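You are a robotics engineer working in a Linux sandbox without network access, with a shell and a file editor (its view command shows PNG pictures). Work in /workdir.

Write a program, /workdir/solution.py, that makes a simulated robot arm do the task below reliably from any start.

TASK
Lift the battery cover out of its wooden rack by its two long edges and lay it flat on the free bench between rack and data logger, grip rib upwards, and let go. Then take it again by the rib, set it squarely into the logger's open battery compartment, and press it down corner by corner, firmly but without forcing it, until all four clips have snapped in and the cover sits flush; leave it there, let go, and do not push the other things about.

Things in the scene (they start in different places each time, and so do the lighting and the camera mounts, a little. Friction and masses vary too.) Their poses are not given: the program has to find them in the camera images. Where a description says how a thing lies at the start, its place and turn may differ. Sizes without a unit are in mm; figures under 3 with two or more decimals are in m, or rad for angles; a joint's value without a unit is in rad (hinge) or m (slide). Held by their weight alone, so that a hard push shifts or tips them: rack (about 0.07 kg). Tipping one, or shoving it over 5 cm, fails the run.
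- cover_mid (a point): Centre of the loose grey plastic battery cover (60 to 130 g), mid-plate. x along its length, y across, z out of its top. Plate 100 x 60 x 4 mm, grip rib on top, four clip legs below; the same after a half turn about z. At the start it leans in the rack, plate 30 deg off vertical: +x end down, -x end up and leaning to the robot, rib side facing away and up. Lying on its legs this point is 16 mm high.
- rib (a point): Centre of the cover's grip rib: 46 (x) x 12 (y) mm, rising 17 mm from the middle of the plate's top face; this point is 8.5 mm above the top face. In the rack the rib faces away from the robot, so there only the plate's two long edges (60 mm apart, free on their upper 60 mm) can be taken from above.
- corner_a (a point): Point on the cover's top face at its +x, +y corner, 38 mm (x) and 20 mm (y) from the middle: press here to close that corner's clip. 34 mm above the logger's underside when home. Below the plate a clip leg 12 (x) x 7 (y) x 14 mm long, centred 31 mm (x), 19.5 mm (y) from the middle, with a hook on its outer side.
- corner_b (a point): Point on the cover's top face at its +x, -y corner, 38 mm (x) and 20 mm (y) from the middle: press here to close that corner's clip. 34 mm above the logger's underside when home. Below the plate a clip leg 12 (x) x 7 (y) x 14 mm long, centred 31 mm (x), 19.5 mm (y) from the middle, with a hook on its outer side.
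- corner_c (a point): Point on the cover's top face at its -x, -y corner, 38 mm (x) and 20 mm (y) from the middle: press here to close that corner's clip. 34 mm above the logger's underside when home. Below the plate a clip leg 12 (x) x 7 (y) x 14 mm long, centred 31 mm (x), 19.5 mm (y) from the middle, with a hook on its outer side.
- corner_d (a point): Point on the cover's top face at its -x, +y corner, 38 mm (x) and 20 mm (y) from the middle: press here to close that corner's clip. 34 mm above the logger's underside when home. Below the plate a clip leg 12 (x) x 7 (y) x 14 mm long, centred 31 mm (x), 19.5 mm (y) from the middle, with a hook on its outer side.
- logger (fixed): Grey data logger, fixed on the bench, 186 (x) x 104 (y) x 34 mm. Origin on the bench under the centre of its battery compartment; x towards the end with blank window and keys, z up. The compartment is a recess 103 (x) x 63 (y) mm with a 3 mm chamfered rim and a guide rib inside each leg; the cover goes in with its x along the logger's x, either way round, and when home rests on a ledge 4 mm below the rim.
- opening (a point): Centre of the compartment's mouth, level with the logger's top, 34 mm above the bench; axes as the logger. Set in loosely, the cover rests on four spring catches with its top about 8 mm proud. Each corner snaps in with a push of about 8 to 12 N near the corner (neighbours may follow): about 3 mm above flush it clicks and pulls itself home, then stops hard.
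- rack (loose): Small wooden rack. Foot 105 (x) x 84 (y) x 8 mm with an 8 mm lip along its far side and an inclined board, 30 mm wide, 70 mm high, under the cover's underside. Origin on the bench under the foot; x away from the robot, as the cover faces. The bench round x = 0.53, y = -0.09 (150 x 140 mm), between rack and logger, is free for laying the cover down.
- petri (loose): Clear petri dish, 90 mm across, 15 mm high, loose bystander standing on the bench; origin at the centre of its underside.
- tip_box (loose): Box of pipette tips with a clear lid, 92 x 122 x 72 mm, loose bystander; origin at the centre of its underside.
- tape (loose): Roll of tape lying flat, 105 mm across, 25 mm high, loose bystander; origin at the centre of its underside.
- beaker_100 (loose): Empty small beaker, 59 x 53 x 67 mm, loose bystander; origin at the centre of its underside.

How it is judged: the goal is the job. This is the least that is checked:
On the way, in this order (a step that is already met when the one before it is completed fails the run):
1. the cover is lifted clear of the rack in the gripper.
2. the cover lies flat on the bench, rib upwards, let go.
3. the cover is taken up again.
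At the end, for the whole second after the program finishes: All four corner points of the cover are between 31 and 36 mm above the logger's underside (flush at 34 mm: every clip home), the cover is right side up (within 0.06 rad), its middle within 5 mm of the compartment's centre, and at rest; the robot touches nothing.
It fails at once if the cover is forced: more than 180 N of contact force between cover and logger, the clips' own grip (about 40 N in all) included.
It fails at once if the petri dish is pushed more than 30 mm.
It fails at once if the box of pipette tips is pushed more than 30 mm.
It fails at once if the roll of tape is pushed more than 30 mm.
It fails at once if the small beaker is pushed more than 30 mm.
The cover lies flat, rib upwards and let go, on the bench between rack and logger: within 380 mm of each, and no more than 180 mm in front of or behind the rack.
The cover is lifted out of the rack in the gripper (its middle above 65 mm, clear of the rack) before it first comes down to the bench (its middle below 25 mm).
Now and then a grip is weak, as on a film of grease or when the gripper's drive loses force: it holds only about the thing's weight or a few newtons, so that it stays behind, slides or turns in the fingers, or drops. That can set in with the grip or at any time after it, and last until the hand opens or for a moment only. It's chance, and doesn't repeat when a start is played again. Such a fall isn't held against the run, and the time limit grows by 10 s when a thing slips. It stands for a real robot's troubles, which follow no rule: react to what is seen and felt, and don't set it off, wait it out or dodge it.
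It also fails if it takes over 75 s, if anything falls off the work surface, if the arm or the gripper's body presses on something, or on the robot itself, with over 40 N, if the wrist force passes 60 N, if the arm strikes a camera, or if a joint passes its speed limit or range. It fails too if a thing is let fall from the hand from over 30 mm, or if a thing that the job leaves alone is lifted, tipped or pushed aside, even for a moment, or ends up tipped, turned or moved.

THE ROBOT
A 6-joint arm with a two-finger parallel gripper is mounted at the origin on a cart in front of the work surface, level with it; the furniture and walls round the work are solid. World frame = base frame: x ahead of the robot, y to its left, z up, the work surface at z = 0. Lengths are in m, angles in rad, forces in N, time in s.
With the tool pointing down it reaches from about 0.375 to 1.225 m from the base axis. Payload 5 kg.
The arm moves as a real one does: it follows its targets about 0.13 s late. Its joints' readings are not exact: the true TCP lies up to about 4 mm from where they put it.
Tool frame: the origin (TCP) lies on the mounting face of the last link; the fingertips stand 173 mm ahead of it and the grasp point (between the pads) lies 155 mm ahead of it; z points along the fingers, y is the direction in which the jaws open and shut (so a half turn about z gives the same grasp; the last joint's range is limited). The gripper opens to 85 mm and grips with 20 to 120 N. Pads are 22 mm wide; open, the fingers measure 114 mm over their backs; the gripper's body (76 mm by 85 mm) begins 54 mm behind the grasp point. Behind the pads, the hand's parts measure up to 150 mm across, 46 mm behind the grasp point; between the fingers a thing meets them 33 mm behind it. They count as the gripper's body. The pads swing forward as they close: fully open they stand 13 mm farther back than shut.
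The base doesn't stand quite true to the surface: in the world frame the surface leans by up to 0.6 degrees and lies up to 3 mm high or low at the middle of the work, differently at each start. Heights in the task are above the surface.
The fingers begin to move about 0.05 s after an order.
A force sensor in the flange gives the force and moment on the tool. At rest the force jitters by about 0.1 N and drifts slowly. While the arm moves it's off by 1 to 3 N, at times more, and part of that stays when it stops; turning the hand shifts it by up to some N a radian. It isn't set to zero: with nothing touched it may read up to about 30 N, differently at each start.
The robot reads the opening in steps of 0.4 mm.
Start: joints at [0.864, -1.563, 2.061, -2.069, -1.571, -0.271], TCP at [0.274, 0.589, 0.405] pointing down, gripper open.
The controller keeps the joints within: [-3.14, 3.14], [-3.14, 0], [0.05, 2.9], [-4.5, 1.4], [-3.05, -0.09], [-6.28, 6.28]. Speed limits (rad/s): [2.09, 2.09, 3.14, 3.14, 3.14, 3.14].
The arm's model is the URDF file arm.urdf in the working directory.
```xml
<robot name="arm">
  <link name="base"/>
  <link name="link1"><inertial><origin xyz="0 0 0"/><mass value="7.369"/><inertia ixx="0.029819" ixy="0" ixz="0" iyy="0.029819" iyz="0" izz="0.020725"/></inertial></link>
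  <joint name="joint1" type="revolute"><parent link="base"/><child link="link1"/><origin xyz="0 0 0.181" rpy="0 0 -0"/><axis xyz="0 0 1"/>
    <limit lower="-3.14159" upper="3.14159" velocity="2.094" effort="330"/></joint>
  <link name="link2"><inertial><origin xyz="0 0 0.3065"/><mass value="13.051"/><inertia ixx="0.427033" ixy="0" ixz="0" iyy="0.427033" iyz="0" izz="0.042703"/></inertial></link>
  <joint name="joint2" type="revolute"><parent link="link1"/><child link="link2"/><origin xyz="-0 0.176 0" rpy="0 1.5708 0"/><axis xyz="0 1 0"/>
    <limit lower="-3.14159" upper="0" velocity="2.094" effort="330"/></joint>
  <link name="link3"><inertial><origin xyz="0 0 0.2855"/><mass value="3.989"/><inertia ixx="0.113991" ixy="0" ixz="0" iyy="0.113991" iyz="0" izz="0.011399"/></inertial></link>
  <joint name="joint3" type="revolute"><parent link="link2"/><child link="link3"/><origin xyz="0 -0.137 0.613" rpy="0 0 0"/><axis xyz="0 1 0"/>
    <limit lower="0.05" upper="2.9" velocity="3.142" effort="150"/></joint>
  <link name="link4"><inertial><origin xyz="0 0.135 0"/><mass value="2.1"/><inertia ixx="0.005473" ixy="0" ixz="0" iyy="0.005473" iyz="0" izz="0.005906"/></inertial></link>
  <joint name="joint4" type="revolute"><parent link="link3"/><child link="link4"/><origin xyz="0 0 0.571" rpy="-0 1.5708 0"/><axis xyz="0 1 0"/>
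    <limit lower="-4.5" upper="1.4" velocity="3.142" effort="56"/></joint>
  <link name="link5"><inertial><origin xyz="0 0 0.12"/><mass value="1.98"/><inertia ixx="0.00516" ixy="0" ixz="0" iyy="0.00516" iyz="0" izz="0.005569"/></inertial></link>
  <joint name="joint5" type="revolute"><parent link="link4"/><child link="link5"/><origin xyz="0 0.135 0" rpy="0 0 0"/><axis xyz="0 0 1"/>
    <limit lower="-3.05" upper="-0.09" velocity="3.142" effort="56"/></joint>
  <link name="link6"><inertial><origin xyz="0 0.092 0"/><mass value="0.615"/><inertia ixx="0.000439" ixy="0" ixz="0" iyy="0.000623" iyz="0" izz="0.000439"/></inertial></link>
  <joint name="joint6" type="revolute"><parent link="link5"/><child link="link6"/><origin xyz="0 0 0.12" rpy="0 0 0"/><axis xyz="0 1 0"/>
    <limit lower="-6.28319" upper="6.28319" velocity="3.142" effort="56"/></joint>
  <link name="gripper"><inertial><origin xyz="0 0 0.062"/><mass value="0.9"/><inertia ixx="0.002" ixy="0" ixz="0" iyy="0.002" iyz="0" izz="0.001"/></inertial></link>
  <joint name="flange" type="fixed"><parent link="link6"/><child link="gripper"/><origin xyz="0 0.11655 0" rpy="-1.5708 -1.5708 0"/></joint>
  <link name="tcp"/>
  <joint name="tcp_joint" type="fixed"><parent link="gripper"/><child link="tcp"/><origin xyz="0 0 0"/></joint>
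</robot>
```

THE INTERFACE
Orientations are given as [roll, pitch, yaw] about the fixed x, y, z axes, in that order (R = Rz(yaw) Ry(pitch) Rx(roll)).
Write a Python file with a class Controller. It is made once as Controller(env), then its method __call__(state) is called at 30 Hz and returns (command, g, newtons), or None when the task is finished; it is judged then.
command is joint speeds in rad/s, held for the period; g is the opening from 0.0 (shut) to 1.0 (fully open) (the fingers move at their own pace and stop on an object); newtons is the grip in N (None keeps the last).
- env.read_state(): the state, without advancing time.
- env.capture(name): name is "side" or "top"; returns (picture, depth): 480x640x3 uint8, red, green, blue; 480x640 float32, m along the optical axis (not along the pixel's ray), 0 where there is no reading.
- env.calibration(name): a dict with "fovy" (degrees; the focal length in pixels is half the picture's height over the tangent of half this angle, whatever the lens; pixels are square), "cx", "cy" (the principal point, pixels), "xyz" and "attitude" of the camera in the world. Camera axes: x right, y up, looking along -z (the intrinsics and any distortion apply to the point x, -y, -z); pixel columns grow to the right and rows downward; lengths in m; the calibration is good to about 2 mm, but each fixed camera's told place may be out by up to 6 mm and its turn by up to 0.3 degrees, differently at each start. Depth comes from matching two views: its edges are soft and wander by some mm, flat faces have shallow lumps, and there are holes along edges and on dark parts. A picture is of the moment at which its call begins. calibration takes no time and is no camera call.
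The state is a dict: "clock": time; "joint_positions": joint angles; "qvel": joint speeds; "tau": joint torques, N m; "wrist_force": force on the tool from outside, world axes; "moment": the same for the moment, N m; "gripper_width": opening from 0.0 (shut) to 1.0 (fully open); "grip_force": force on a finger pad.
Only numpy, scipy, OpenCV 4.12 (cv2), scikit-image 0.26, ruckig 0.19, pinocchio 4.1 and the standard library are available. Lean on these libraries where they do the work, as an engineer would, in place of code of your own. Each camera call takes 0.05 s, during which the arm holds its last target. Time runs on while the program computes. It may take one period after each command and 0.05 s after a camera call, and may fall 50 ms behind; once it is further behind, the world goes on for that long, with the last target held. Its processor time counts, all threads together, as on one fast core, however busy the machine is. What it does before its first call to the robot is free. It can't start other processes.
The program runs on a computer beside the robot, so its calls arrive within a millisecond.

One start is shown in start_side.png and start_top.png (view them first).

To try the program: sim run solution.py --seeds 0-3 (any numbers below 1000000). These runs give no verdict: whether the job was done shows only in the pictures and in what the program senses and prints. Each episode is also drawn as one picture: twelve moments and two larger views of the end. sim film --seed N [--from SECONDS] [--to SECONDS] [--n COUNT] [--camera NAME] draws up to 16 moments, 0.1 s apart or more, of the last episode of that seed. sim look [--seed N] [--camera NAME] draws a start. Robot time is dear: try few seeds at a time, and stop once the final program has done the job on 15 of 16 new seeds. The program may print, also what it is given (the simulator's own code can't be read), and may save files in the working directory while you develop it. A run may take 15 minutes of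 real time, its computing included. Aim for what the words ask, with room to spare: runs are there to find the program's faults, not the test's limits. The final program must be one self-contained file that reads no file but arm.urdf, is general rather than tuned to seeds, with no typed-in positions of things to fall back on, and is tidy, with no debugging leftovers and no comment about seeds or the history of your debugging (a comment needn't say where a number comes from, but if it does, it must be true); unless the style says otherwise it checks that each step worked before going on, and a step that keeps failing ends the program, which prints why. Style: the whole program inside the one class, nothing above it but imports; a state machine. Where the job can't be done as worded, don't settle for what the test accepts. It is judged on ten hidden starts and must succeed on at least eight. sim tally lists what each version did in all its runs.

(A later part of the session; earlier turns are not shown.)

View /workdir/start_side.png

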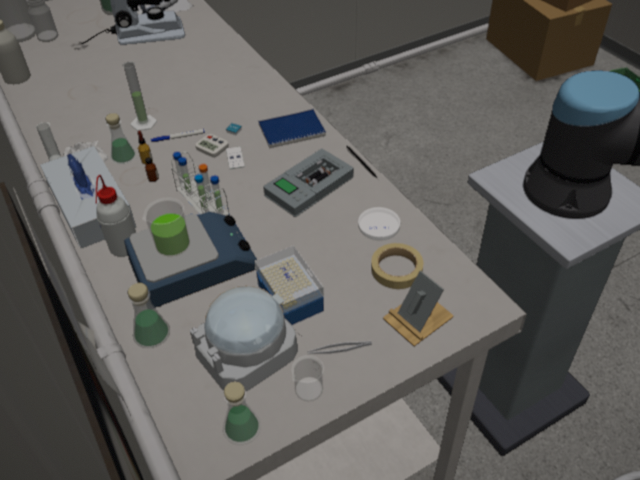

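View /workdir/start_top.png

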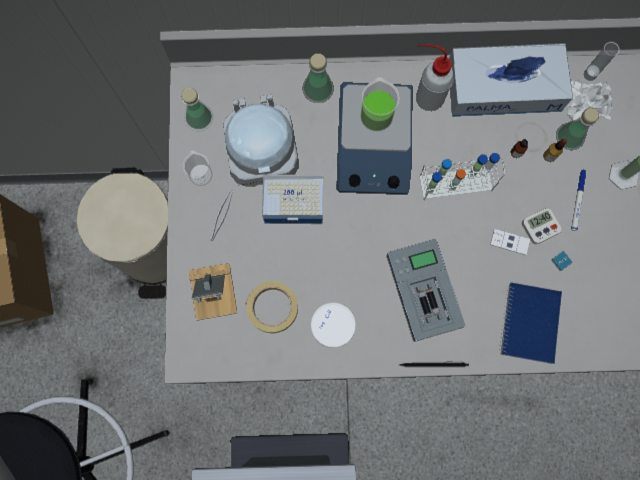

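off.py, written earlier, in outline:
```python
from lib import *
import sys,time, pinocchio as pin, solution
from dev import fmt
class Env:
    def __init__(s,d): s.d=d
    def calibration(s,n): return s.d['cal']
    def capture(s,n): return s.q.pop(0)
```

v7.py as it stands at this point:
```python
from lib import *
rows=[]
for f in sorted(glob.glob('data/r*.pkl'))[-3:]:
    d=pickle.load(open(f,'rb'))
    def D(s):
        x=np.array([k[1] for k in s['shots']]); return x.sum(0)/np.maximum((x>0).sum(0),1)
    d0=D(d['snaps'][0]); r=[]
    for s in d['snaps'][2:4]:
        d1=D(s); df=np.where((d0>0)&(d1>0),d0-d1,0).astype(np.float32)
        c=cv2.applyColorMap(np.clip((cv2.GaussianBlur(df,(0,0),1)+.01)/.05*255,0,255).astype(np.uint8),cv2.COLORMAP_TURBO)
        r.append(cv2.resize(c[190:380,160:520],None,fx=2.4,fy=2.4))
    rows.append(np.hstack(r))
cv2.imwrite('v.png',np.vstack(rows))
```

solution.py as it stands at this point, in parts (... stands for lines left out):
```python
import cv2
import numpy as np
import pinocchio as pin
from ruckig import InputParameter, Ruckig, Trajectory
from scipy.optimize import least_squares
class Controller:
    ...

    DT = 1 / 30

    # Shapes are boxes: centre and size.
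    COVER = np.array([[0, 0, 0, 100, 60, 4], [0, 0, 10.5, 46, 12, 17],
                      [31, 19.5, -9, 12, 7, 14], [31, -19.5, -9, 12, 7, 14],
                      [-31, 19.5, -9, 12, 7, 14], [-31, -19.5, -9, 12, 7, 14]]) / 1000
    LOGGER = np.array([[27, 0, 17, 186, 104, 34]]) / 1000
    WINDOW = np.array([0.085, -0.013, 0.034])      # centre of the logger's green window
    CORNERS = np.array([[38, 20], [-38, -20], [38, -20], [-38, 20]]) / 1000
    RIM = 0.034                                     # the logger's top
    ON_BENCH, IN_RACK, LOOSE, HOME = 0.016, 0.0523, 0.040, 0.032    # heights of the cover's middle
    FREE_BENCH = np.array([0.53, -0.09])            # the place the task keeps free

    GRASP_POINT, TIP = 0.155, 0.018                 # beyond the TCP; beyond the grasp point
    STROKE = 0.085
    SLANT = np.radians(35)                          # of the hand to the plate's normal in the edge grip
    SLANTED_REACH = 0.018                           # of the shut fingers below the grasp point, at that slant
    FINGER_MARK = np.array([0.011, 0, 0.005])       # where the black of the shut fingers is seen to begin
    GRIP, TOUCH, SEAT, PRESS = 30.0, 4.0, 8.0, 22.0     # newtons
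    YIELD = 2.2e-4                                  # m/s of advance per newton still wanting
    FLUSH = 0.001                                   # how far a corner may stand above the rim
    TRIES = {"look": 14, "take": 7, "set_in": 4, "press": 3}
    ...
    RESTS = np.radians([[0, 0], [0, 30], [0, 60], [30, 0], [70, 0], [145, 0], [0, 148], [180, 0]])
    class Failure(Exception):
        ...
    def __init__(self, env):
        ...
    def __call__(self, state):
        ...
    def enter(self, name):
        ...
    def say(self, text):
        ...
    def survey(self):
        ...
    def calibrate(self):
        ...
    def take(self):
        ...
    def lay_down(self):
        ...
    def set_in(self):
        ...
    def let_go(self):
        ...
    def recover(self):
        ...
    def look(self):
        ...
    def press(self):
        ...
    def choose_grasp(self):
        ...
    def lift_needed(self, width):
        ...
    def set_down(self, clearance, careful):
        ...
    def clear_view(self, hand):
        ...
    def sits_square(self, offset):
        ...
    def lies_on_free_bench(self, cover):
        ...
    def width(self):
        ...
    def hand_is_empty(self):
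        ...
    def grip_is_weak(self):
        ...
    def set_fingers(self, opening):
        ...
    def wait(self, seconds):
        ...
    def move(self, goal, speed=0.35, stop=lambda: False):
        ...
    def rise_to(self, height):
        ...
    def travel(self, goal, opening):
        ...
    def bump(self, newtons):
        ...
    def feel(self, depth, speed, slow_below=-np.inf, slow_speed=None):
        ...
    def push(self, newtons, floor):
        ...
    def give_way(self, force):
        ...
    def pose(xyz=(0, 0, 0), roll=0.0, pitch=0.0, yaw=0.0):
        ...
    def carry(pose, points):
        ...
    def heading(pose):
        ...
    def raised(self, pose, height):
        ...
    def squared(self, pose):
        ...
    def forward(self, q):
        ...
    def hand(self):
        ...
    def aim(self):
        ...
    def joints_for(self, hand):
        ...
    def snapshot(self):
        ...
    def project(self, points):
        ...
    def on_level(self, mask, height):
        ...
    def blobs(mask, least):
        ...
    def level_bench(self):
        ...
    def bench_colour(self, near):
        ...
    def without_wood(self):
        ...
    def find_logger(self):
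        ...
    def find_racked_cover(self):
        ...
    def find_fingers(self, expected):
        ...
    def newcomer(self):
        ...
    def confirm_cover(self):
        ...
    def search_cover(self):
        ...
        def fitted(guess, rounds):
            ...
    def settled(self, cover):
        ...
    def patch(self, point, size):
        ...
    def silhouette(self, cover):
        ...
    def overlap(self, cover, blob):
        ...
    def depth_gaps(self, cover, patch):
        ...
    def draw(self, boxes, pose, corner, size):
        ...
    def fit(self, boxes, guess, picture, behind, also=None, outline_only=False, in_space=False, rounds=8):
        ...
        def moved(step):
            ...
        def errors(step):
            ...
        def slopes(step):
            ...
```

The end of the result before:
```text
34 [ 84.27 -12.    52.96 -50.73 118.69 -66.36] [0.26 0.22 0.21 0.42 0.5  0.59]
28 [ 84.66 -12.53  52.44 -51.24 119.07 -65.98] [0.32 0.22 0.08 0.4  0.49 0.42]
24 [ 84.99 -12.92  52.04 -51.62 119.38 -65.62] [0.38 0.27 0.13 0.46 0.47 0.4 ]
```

```bash
cd /workdir; sed -i 's|\[\[27, 0, 17, 186, 104, 34\]\]) / 1000|[[27, 0, 22, 186, 104, 24]]) / 1000     # its upper part, which shows from above|' solution.py
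cat > drop.py <<'E'
import sys
sys.path.insert(0,'/workdir')
import numpy as np, dev
class Controller(dev.Controller):
    """Test only: loosens the fingers once at a random moment of a carry."""
    def __call__(s,st):
        if not hasattr(s,'rng'):
            s.rng=np.random.default_rng(); s.t0=None; s.fired=None
            s.which=open('/workdir/which.txt').read().split(); s.delay=s.rng.uniform(float(s.which[1]),float(s.which[2]))
        r=super().__call__(st)
        if r is None: return r
        holding=st['grip_force']>10 and s.opening==0 and s.width()>.008 and s.laid==(s.which[0]=='rib')
        if s.t0 is None and holding: s.t0=st['clock']
        if s.t0 and s.fired is None and st['clock']>s.t0+s.delay:
            s.fired=st['clock']; s.w=st['gripper_width']; print('DROP at %.1f (+%.2f)'%(s.fired,s.delay),dev.fmt(s.hand()))
        if s.fired and st['clock']<s.fired+.45: return r[0],s.w+.025,r[2]
        return r
E
sim run dev.py --seeds 3,7; echo edge 0.5 2.0 > which.txt; sim run drop.py --seeds 8-10
```

```text
seed 3: ran (52.05 s, 0.38 s of it while the program computed)
  peaks (forces smoothed over 0.04 s; joint_speed as a share of its limit): {'wrist_N': 20.19, 'joint_speed': 0.79}
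  printed:
      0.4 -> calibrate
      5.1 s  arm against camera: [ 2.5  5.5 -0.6] mm
      5.1 -> take
      9.7 -> lay_down
     14.1 -> let_go
     15.1 -> look
       confirm (array([530.4, -90.4,  16. ,   0. ,  -0. ,   1. ]), array([ 0.4, -0.4,  0. ,  0. , -0. ,  0.4])) (np.float64(11.010723314918849), np.float64(0.8783602150537635), np.float64(3.0574390333316157))
     16.7 s  the cover lies flat on the bench
     16.7 -> take
     20.7 -> set_in
     25.7 -> let_go
     26.7 -> look
       confirm (array([ 526. , -401.5,   40. ,    0. ,   -0. ,    0.8]), array([ 0.3, -0.3,  0. ,  0. , -0. ,  0.3])) (np.float64(8.760993881645282), np.float64(0.8564294631710362), np.float64(3.926268152870893))
     27.8 s  the cover is in the compartment, [ 0.3 -0.3] mm off centre
     27.8 -> press
     49.9 s  corners as found, above the rim: [ 4.7  8.8 -0.1 -0.2] mm
     50.7 s  the cover sits flush
     50.7 -> done
    /workdir/data/r1799215507913335304.pkl qmax3 2.8078834379042013
seed 7: ran (50.75 s, 0.28 s of it while the program computed)
  peaks (forces smoothed over 0.04 s; joint_speed as a share of its limit): {'wrist_N': 21.32, 'joint_speed': 0.79}
  printed:
      0.3 -> calibrate
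      4.6 s  arm against camera: [5.5 1.1 3.5] mm
      4.6 -> take
      9.2 -> lay_down
     13.7 -> let_go
     14.7 -> look
       confirm (array([531.9, -90.6,  16. ,   0. ,  -0. ,   9. ]), array([ 1.8, -0.9,  0. ,  0. , -0. ,  0.1])) (np.float64(8.428500854236752), np.float64(0.8820876288659794), np.float64(3.3237696688586205))
     16.3 s  the cover lies flat on the bench
     16.3 -> take
     20.2 -> set_in
     25.2 -> let_go
     26.2 -> look
       confirm (array([ 471.8, -344.2,   40. ,    0. ,   -0. ,    9.1]), array([ 0.9,  0.3,  0. ,  0. , -0. ,  0.2])) (np.float64(6.02315776100022), np.float64(0.9034700315457413), np.float64(3.159551435406976))
     27.3 s  the cover is in the compartment, [0.9 0.3] mm off centre
     27.3 -> press
     48.6 s  corners as found, above the rim: [ 4.6  8.6 -0.1  0. ] mm
     49.5 s  the cover sits flush
     49.5 -> done
    /workdir/data/r1799215509920964310.pkl qmax3 2.7787909187182147
seed 3 drawn, picture: /workdir/pics/film_13_3.png
seed 7 drawn, picture: /workdir/pics/film_13_7.png
2 run
seed 8: ran (60.93 s, 3.08 s of it while the program computed)
  peaks (forces smoothed over 0.04 s; joint_speed as a share of its limit): {'wrist_N': 23.07, 'joint_speed': 0.78}
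  printed:
      0.4 -> calibrate
      4.8 s  arm against camera: [2.  4.6 2. ] mm
      4.8 -> take
      9.4 -> lay_down
    DROP at 9.6 (+0.92) [522.5 139.3 106.  180.   24.9   9. ]
     10.5 s  the cover slipped out of the fingers
     10.5 -> recover
     10.5 -> look
          cand 13.23 [526.3 128.7  52.5 -19.7  43.8 -28.9]
          cand 13.51 [526.1 128.2  54.  -20.8  44.4 -29.5]
          cand 16.22 [525.2 127.4  52.9 164.3  43.  -28.5]
          cand 21.55 [525.2 130.7  45.  -58.8  48.1 121.2]
       search [526.3 128.7  52.5 -19.7  43.8 -28.9] 2.794106054
     12.8 s  found the cover at [526. 129.  52.] mm, tilted 47 deg
     12.8 -> take
     19.9 -> lay_down
     24.2 -> let_go
     25.2 -> look
       confirm (array([529.7, -89.2,  16. ,   0. ,   0. ,  -7.3]), array([-0.4,  0.7,  0. ,  0. , -0. ,  1.1])) (np.float64(9.486504825500859), np.float64(0.8980807412309728), np.float64(3.3129354108765297))
     26.8 s  the cover lies flat on the bench
     26.8 -> take
     30.7 -> set_in
     35.4 -> let_go
     36.4 -> look
       confirm (array([ 470.1, -307.9,   40. ,    0. ,    0. ,   -8.2]), array([-0.6, -0.1,  0. ,  0. , -0. ,  0.2])) (np.float64(6.686247115392045), np.float64(0.8511053315994799), np.float64(3.26300098651355))
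     37.5 s  the cover is in the compartment, [-0.6 -0.1] mm off centre
     37.5 -> press
     58.7 s  corners as found, above the rim: [ 4.9  9.1  0.1 -0.1] mm
     59.6 s  the cover sits flush
     59.6 -> done
    /workdir/data/r1799215578213925517.pkl qmax3 2.803198902768721
seed 9: ran (61.56 s, 3.31 s of it while the program computed)
  peaks (forces smoothed over 0.04 s; joint_speed as a share of its limit): {'wrist_N': 24.19, 'joint_speed': 0.83}
  printed:
      0.7 -> calibrate
      5.1 s  arm against camera: [-2.  -0.7  1.6] mm
      5.1 -> take
      9.8 -> lay_down
    DROP at 10.1 (+1.09) [ 504.   132.1  106.2 -179.3   22.3   -8.9]
     11.1 s  the cover slipped out of the fingers
     11.1 -> recover
     11.1 -> look
          cand 10.89 [468.3  82.4  19.8  13.5  -0.3  16.9]
          cand 13.84 [ 467.7   88.9   20.5   18.6    1.5 -173.9]
          cand 14.41 [467.2  86.2  20.2   2.1  -1.    4.6]
          cand 14.41 [ 467.2   86.2   20.2   -2.1    1.  -175.4]
       search [468.1  82.2  21.1  13.5  -0.3  16.9] 2.70294058
     13.4 s  found the cover at [468.  82.  21.] mm, tilted 14 deg
     13.4 -> take
     20.6 -> lay_down
     25.0 -> let_go
     26.0 -> look
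       confirm (array([529.5, -91.3,  16. ,   0. ,  -0. ,  15.1]), array([-0.8, -1.1,  0. ,  0. ,  0. , -0.6])) (np.float64(8.332767948945097), np.float64(0.8645473393227368), np.float64(4.4985507791266865))
     27.5 s  the cover lies flat on the bench
     27.5 -> take
     31.5 -> set_in
     36.2 -> let_go
     37.2 -> look
       confirm (array([ 434. , -310.5,   40. ,    0. ,   -0. ,   15.8]), array([-0.2,  0.5,  0. ,  0. , -0. ,  0. ])) (np.float64(6.100847496545483), np.float64(0.8812423873325214), np.float64(3.1790362225823428))
     38.4 s  the cover is in the compartment, [-0.2  0.5] mm off centre
     38.4 -> press
     59.4 s  corners as found, above the rim: [ 4.8  9.1  0.  -0.1] mm
     60.2 s  the cover sits flush
     60.2 -> done
    /workdir/data/r1799215579218545976.pkl qmax3 2.74227689339672
seed 10: ran (61.74 s, 2.86 s of it while the program computed)
  peaks (forces smoothed over 0.04 s; joint_speed as a share of its limit): {'wrist_N': 24.5, 'joint_speed': 0.85}
  printed:
      0.4 -> calibrate
      4.6 s  arm against camera: [ 3.  -1.6  3.9] mm
      4.6 -> take
      9.2 -> lay_down
    DROP at 9.7 (+1.24) [508.4  88.  105.9 178.6  13.9   1.9]
     10.7 s  the cover slipped out of the fingers
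     10.7 -> recover
     10.7 -> look
          cand 14.65 [511.9  48.   21.9  42.8  -0.2 165.6]
          cand 14.71 [511.8  47.8  22.2  42.8   0.2 165.3]
          cand 19.03 [511.6  47.4  22.2 138.3  -0.6 -14.6]
          cand 20.86 [510.6  45.   24.8  57.1 -12.1 -16.5]
       search [510.9  47.4  27.5  42.8  -0.2 165.6] 2.470888558
     13.0 s  found the cover at [511.  47.  27.] mm, tilted 43 deg
     13.0 -> take
     20.0 -> lay_down
     24.8 -> let_go
     25.8 -> look
       confirm (array([ 534. ,  -90.4,   16. ,    0. ,    0. , -103.8]), array([-0.6,  4. ,  0. ,  0. ,  0. , -0.7])) (np.float64(9.863520218773404), np.float64(0.8726666666666667), np.float64(4.190785960991677))
     27.3 s  the cover lies flat on the bench
     27.3 -> take
     31.4 -> set_in
     36.9 -> let_go
     37.9 -> look
       confirm (array([ 471. , -252.6,   40. ,    0. ,    0. ,  -12.9]), array([-0.1,  0.3,  0. ,  0. , -0. ,  0.2])) (np.float64(5.612348199267345), np.float64(0.8607120549656465), np.float64(3.2679487024619687))
     39.0 s  the cover is in the compartment, [-0.1  0.3] mm off centre
     39.0 -> press
     59.6 s  corners as found, above the rim: [4.9 9.3 0.4 0.1] mm
     60.4 s  the cover sits flush
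     60.4 -> done
    /workdir/data/r1799215576976851162.pkl qmax3 2.7900908259616313
seed 8 drawn, picture: /workdir/pics/film_16_8.png
seed 9 drawn, picture: /workdir/pics/film_16_9.png
seed 10 drawn, picture: /workdir/pics/film_16_10.png
3 run
```

```bash
cd /workdir; cat > fallen.py <<'E'
from off import *
out=[]
for f in sys.argv[1:]:
    for c,s,d in replay(f):
        if s['state']=='survey': im0=c.rgb
        if s['state']=='look' and s['cover'] is None or s['state']=='look' and s['hand'][1,3]>.45:
            t=time.process_time(); r=c.search_cover(); print(fmt(r),np.array([m for _,m in c.scored]),'%.2f'%(time.process_time()-t))
            o=np.round(c.project(r.translation)).astype(int)-55; Z=5
            row=[]
            for k,src in enumerate((im0,c.rgb,c.rgb)):
                a=cv2.resize(src[o[1]:o[1]+110,o[0]:o[0]+110,::-1].astype(np.uint8),None,fx=Z,fy=Z,interpolation=cv2.INTER_CUBIC)
                if k==2:
                    for b in c.COVER[:2]:
                        q=b[:3]+b[3:]/2*np.array([[1,1,1],[1,-1,1],[-1,-1,1],[-1,1,1]])
                        cv2.polylines(a,[((c.project(c.carry(r,q))-o+.5)*Z).astype(np.int32)],True,(0,0,255),1)
                row.append(a)
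            out.append(np.hstack(row))
cv2.imwrite('v.png',np.vstack(out))
E
OMP_NUM_THREADS=1 python3 fallen.py data/r179921557*.pkl
```

View /workdir/v.png

View /workdir/pics/film_16_10.png

```text
[510.9  47.4  27.5  42.8  -0.2 165.6] [14.65 14.71 19.03 20.86] 2.28
[526.3 128.7  52.5 -19.7  43.8 -28.9] [13.23 13.51 16.22 21.55] 2.63
[468.1  82.2  21.1  13.5  -0.3  16.9] [10.89 13.84 14.41 14.41] 2.76
```

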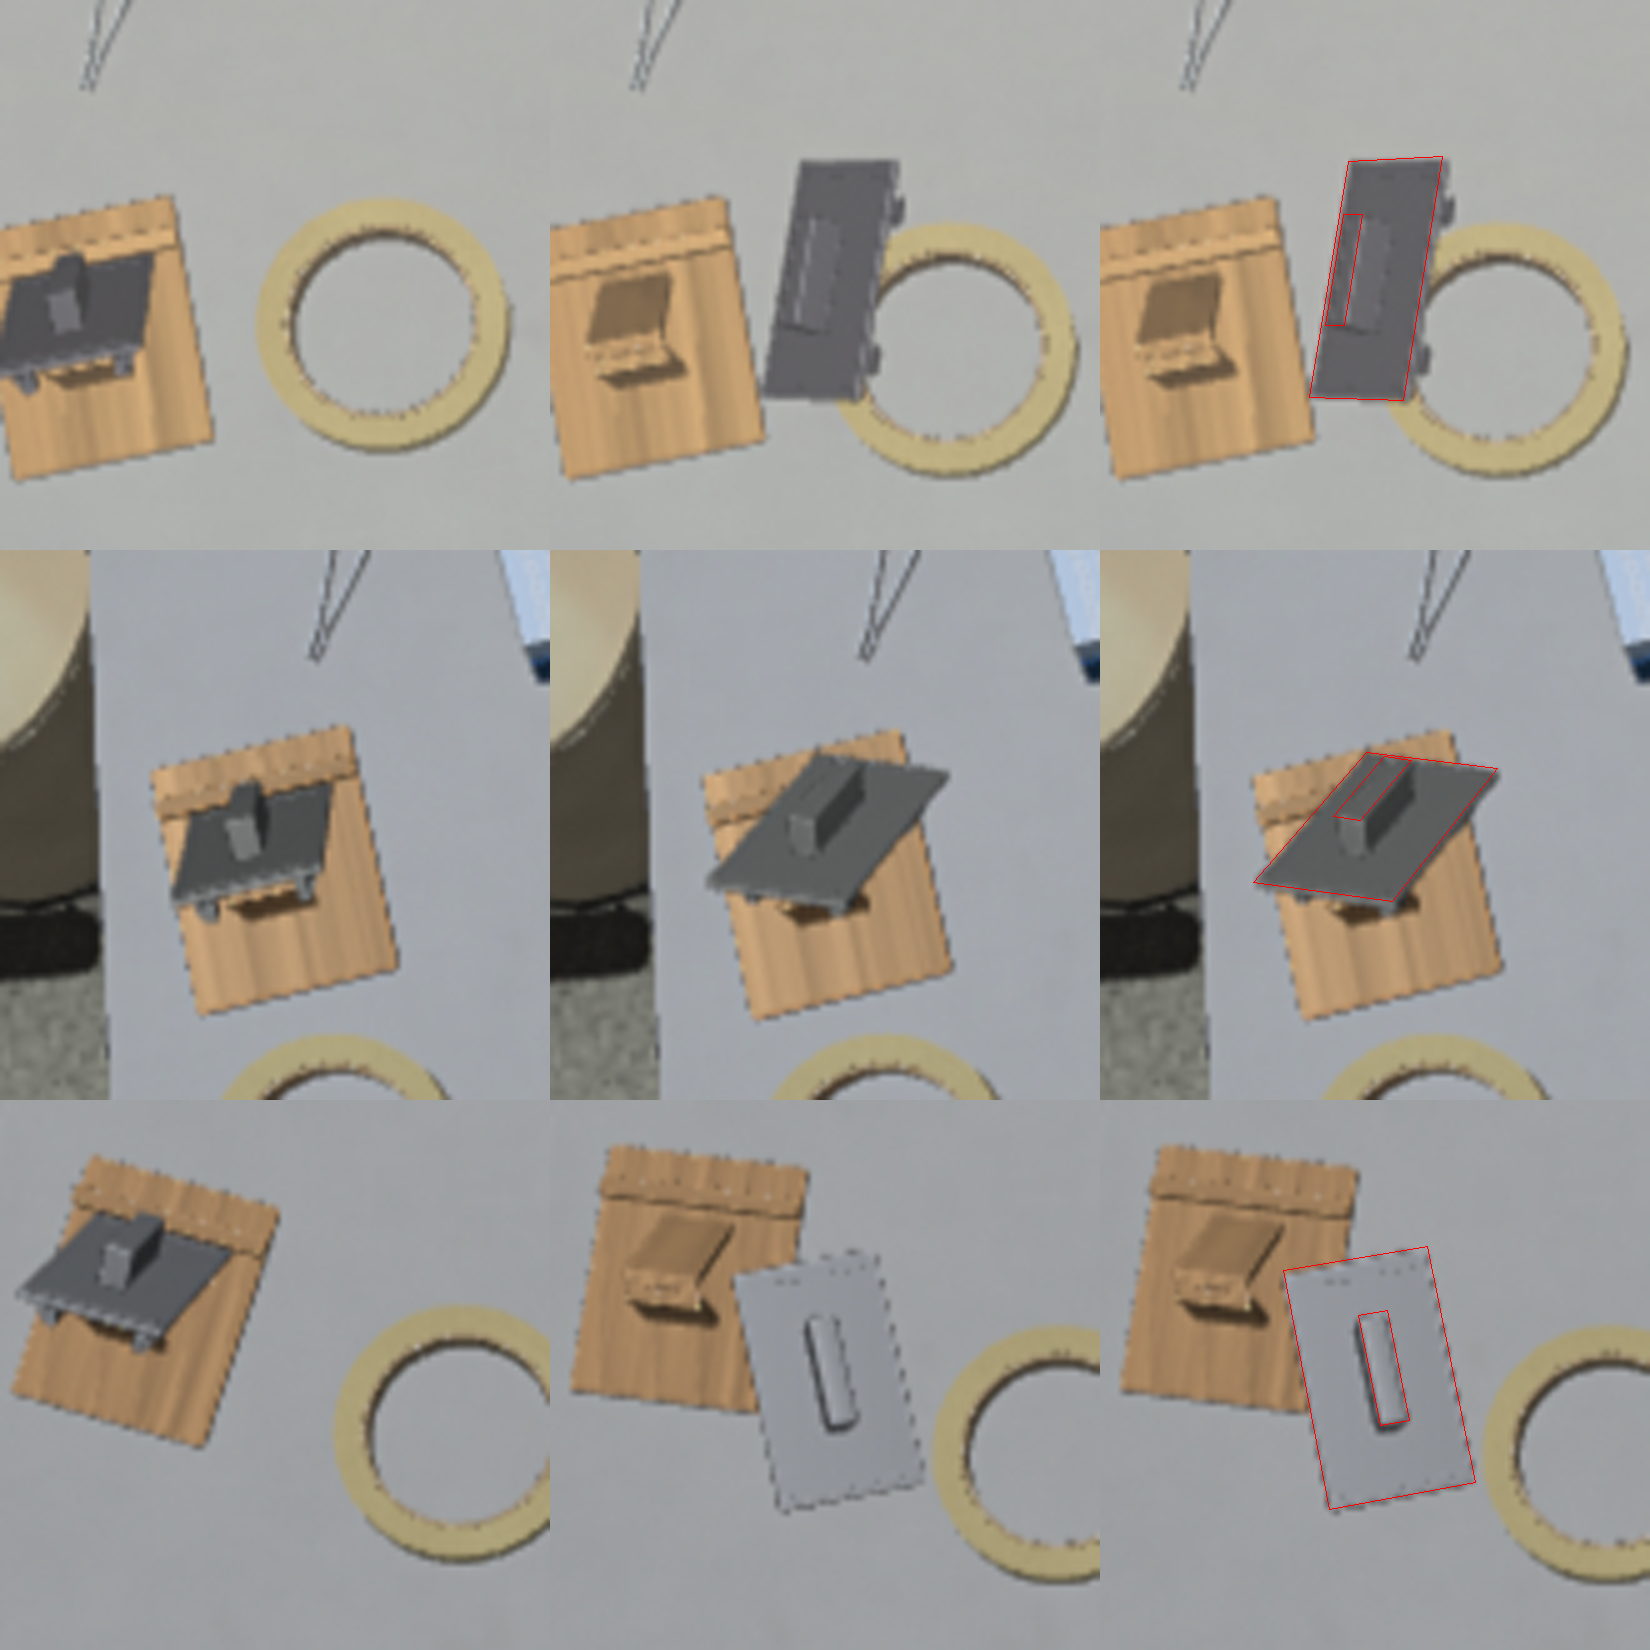

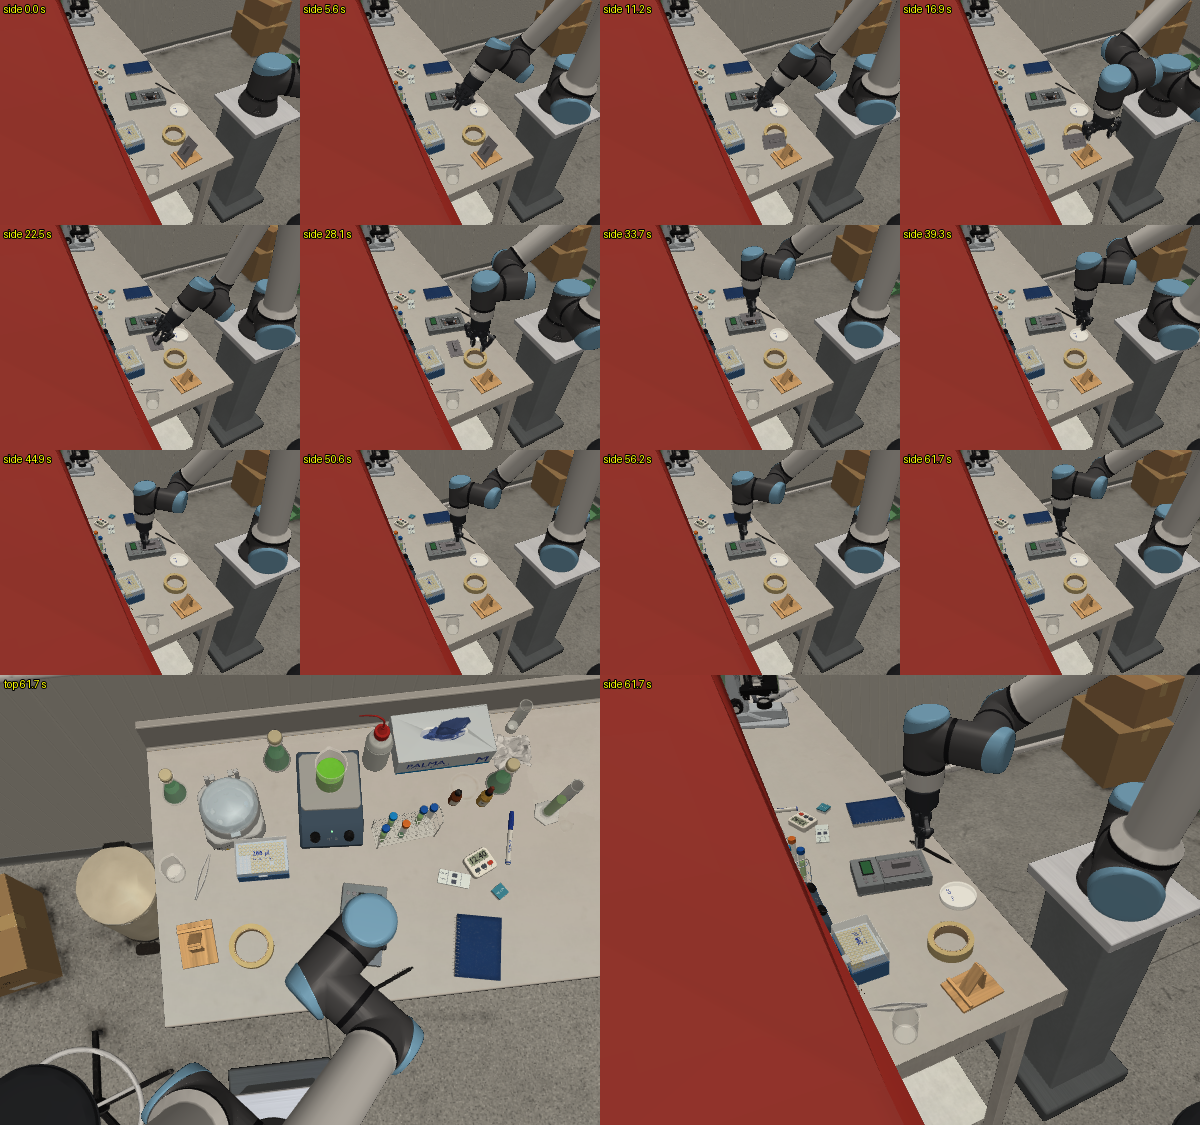

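```bash
cd /workdir; cat > v10.py <<'E'
from off import *
X,Y=np.meshgrid(np.arange(.72,.30,-.0012),np.arange(.22,-.32,-.0012),indexing='ij')
out=[]
for f in sorted(glob.glob('data/r*.pkl')):
    c,s,d=next(replay(f))
    a=cv2.remap(c.rgb,c.project(np.dstack([X,Y,X*0+.015])).astype(np.float32),None,cv2.INTER_CUBIC).clip(0,255).astype(np.uint8)[...,::-1].copy()
    p=lambda x,y:(int((.22-y)/.0012),int((.72-x)/.0012))
    cv2.rectangle(a,p(.605,-.02),p(.455,-.16),(0,0,255),1); out.append(a)
while len(out)%4: out.append(out[0]*0)
cv2.imwrite('v.png',np.vstack([np.hstack(out[i:i+4]) for i in range(0,len(out),4)]))
E
python3 v10.py
```

View /workdir/v.png

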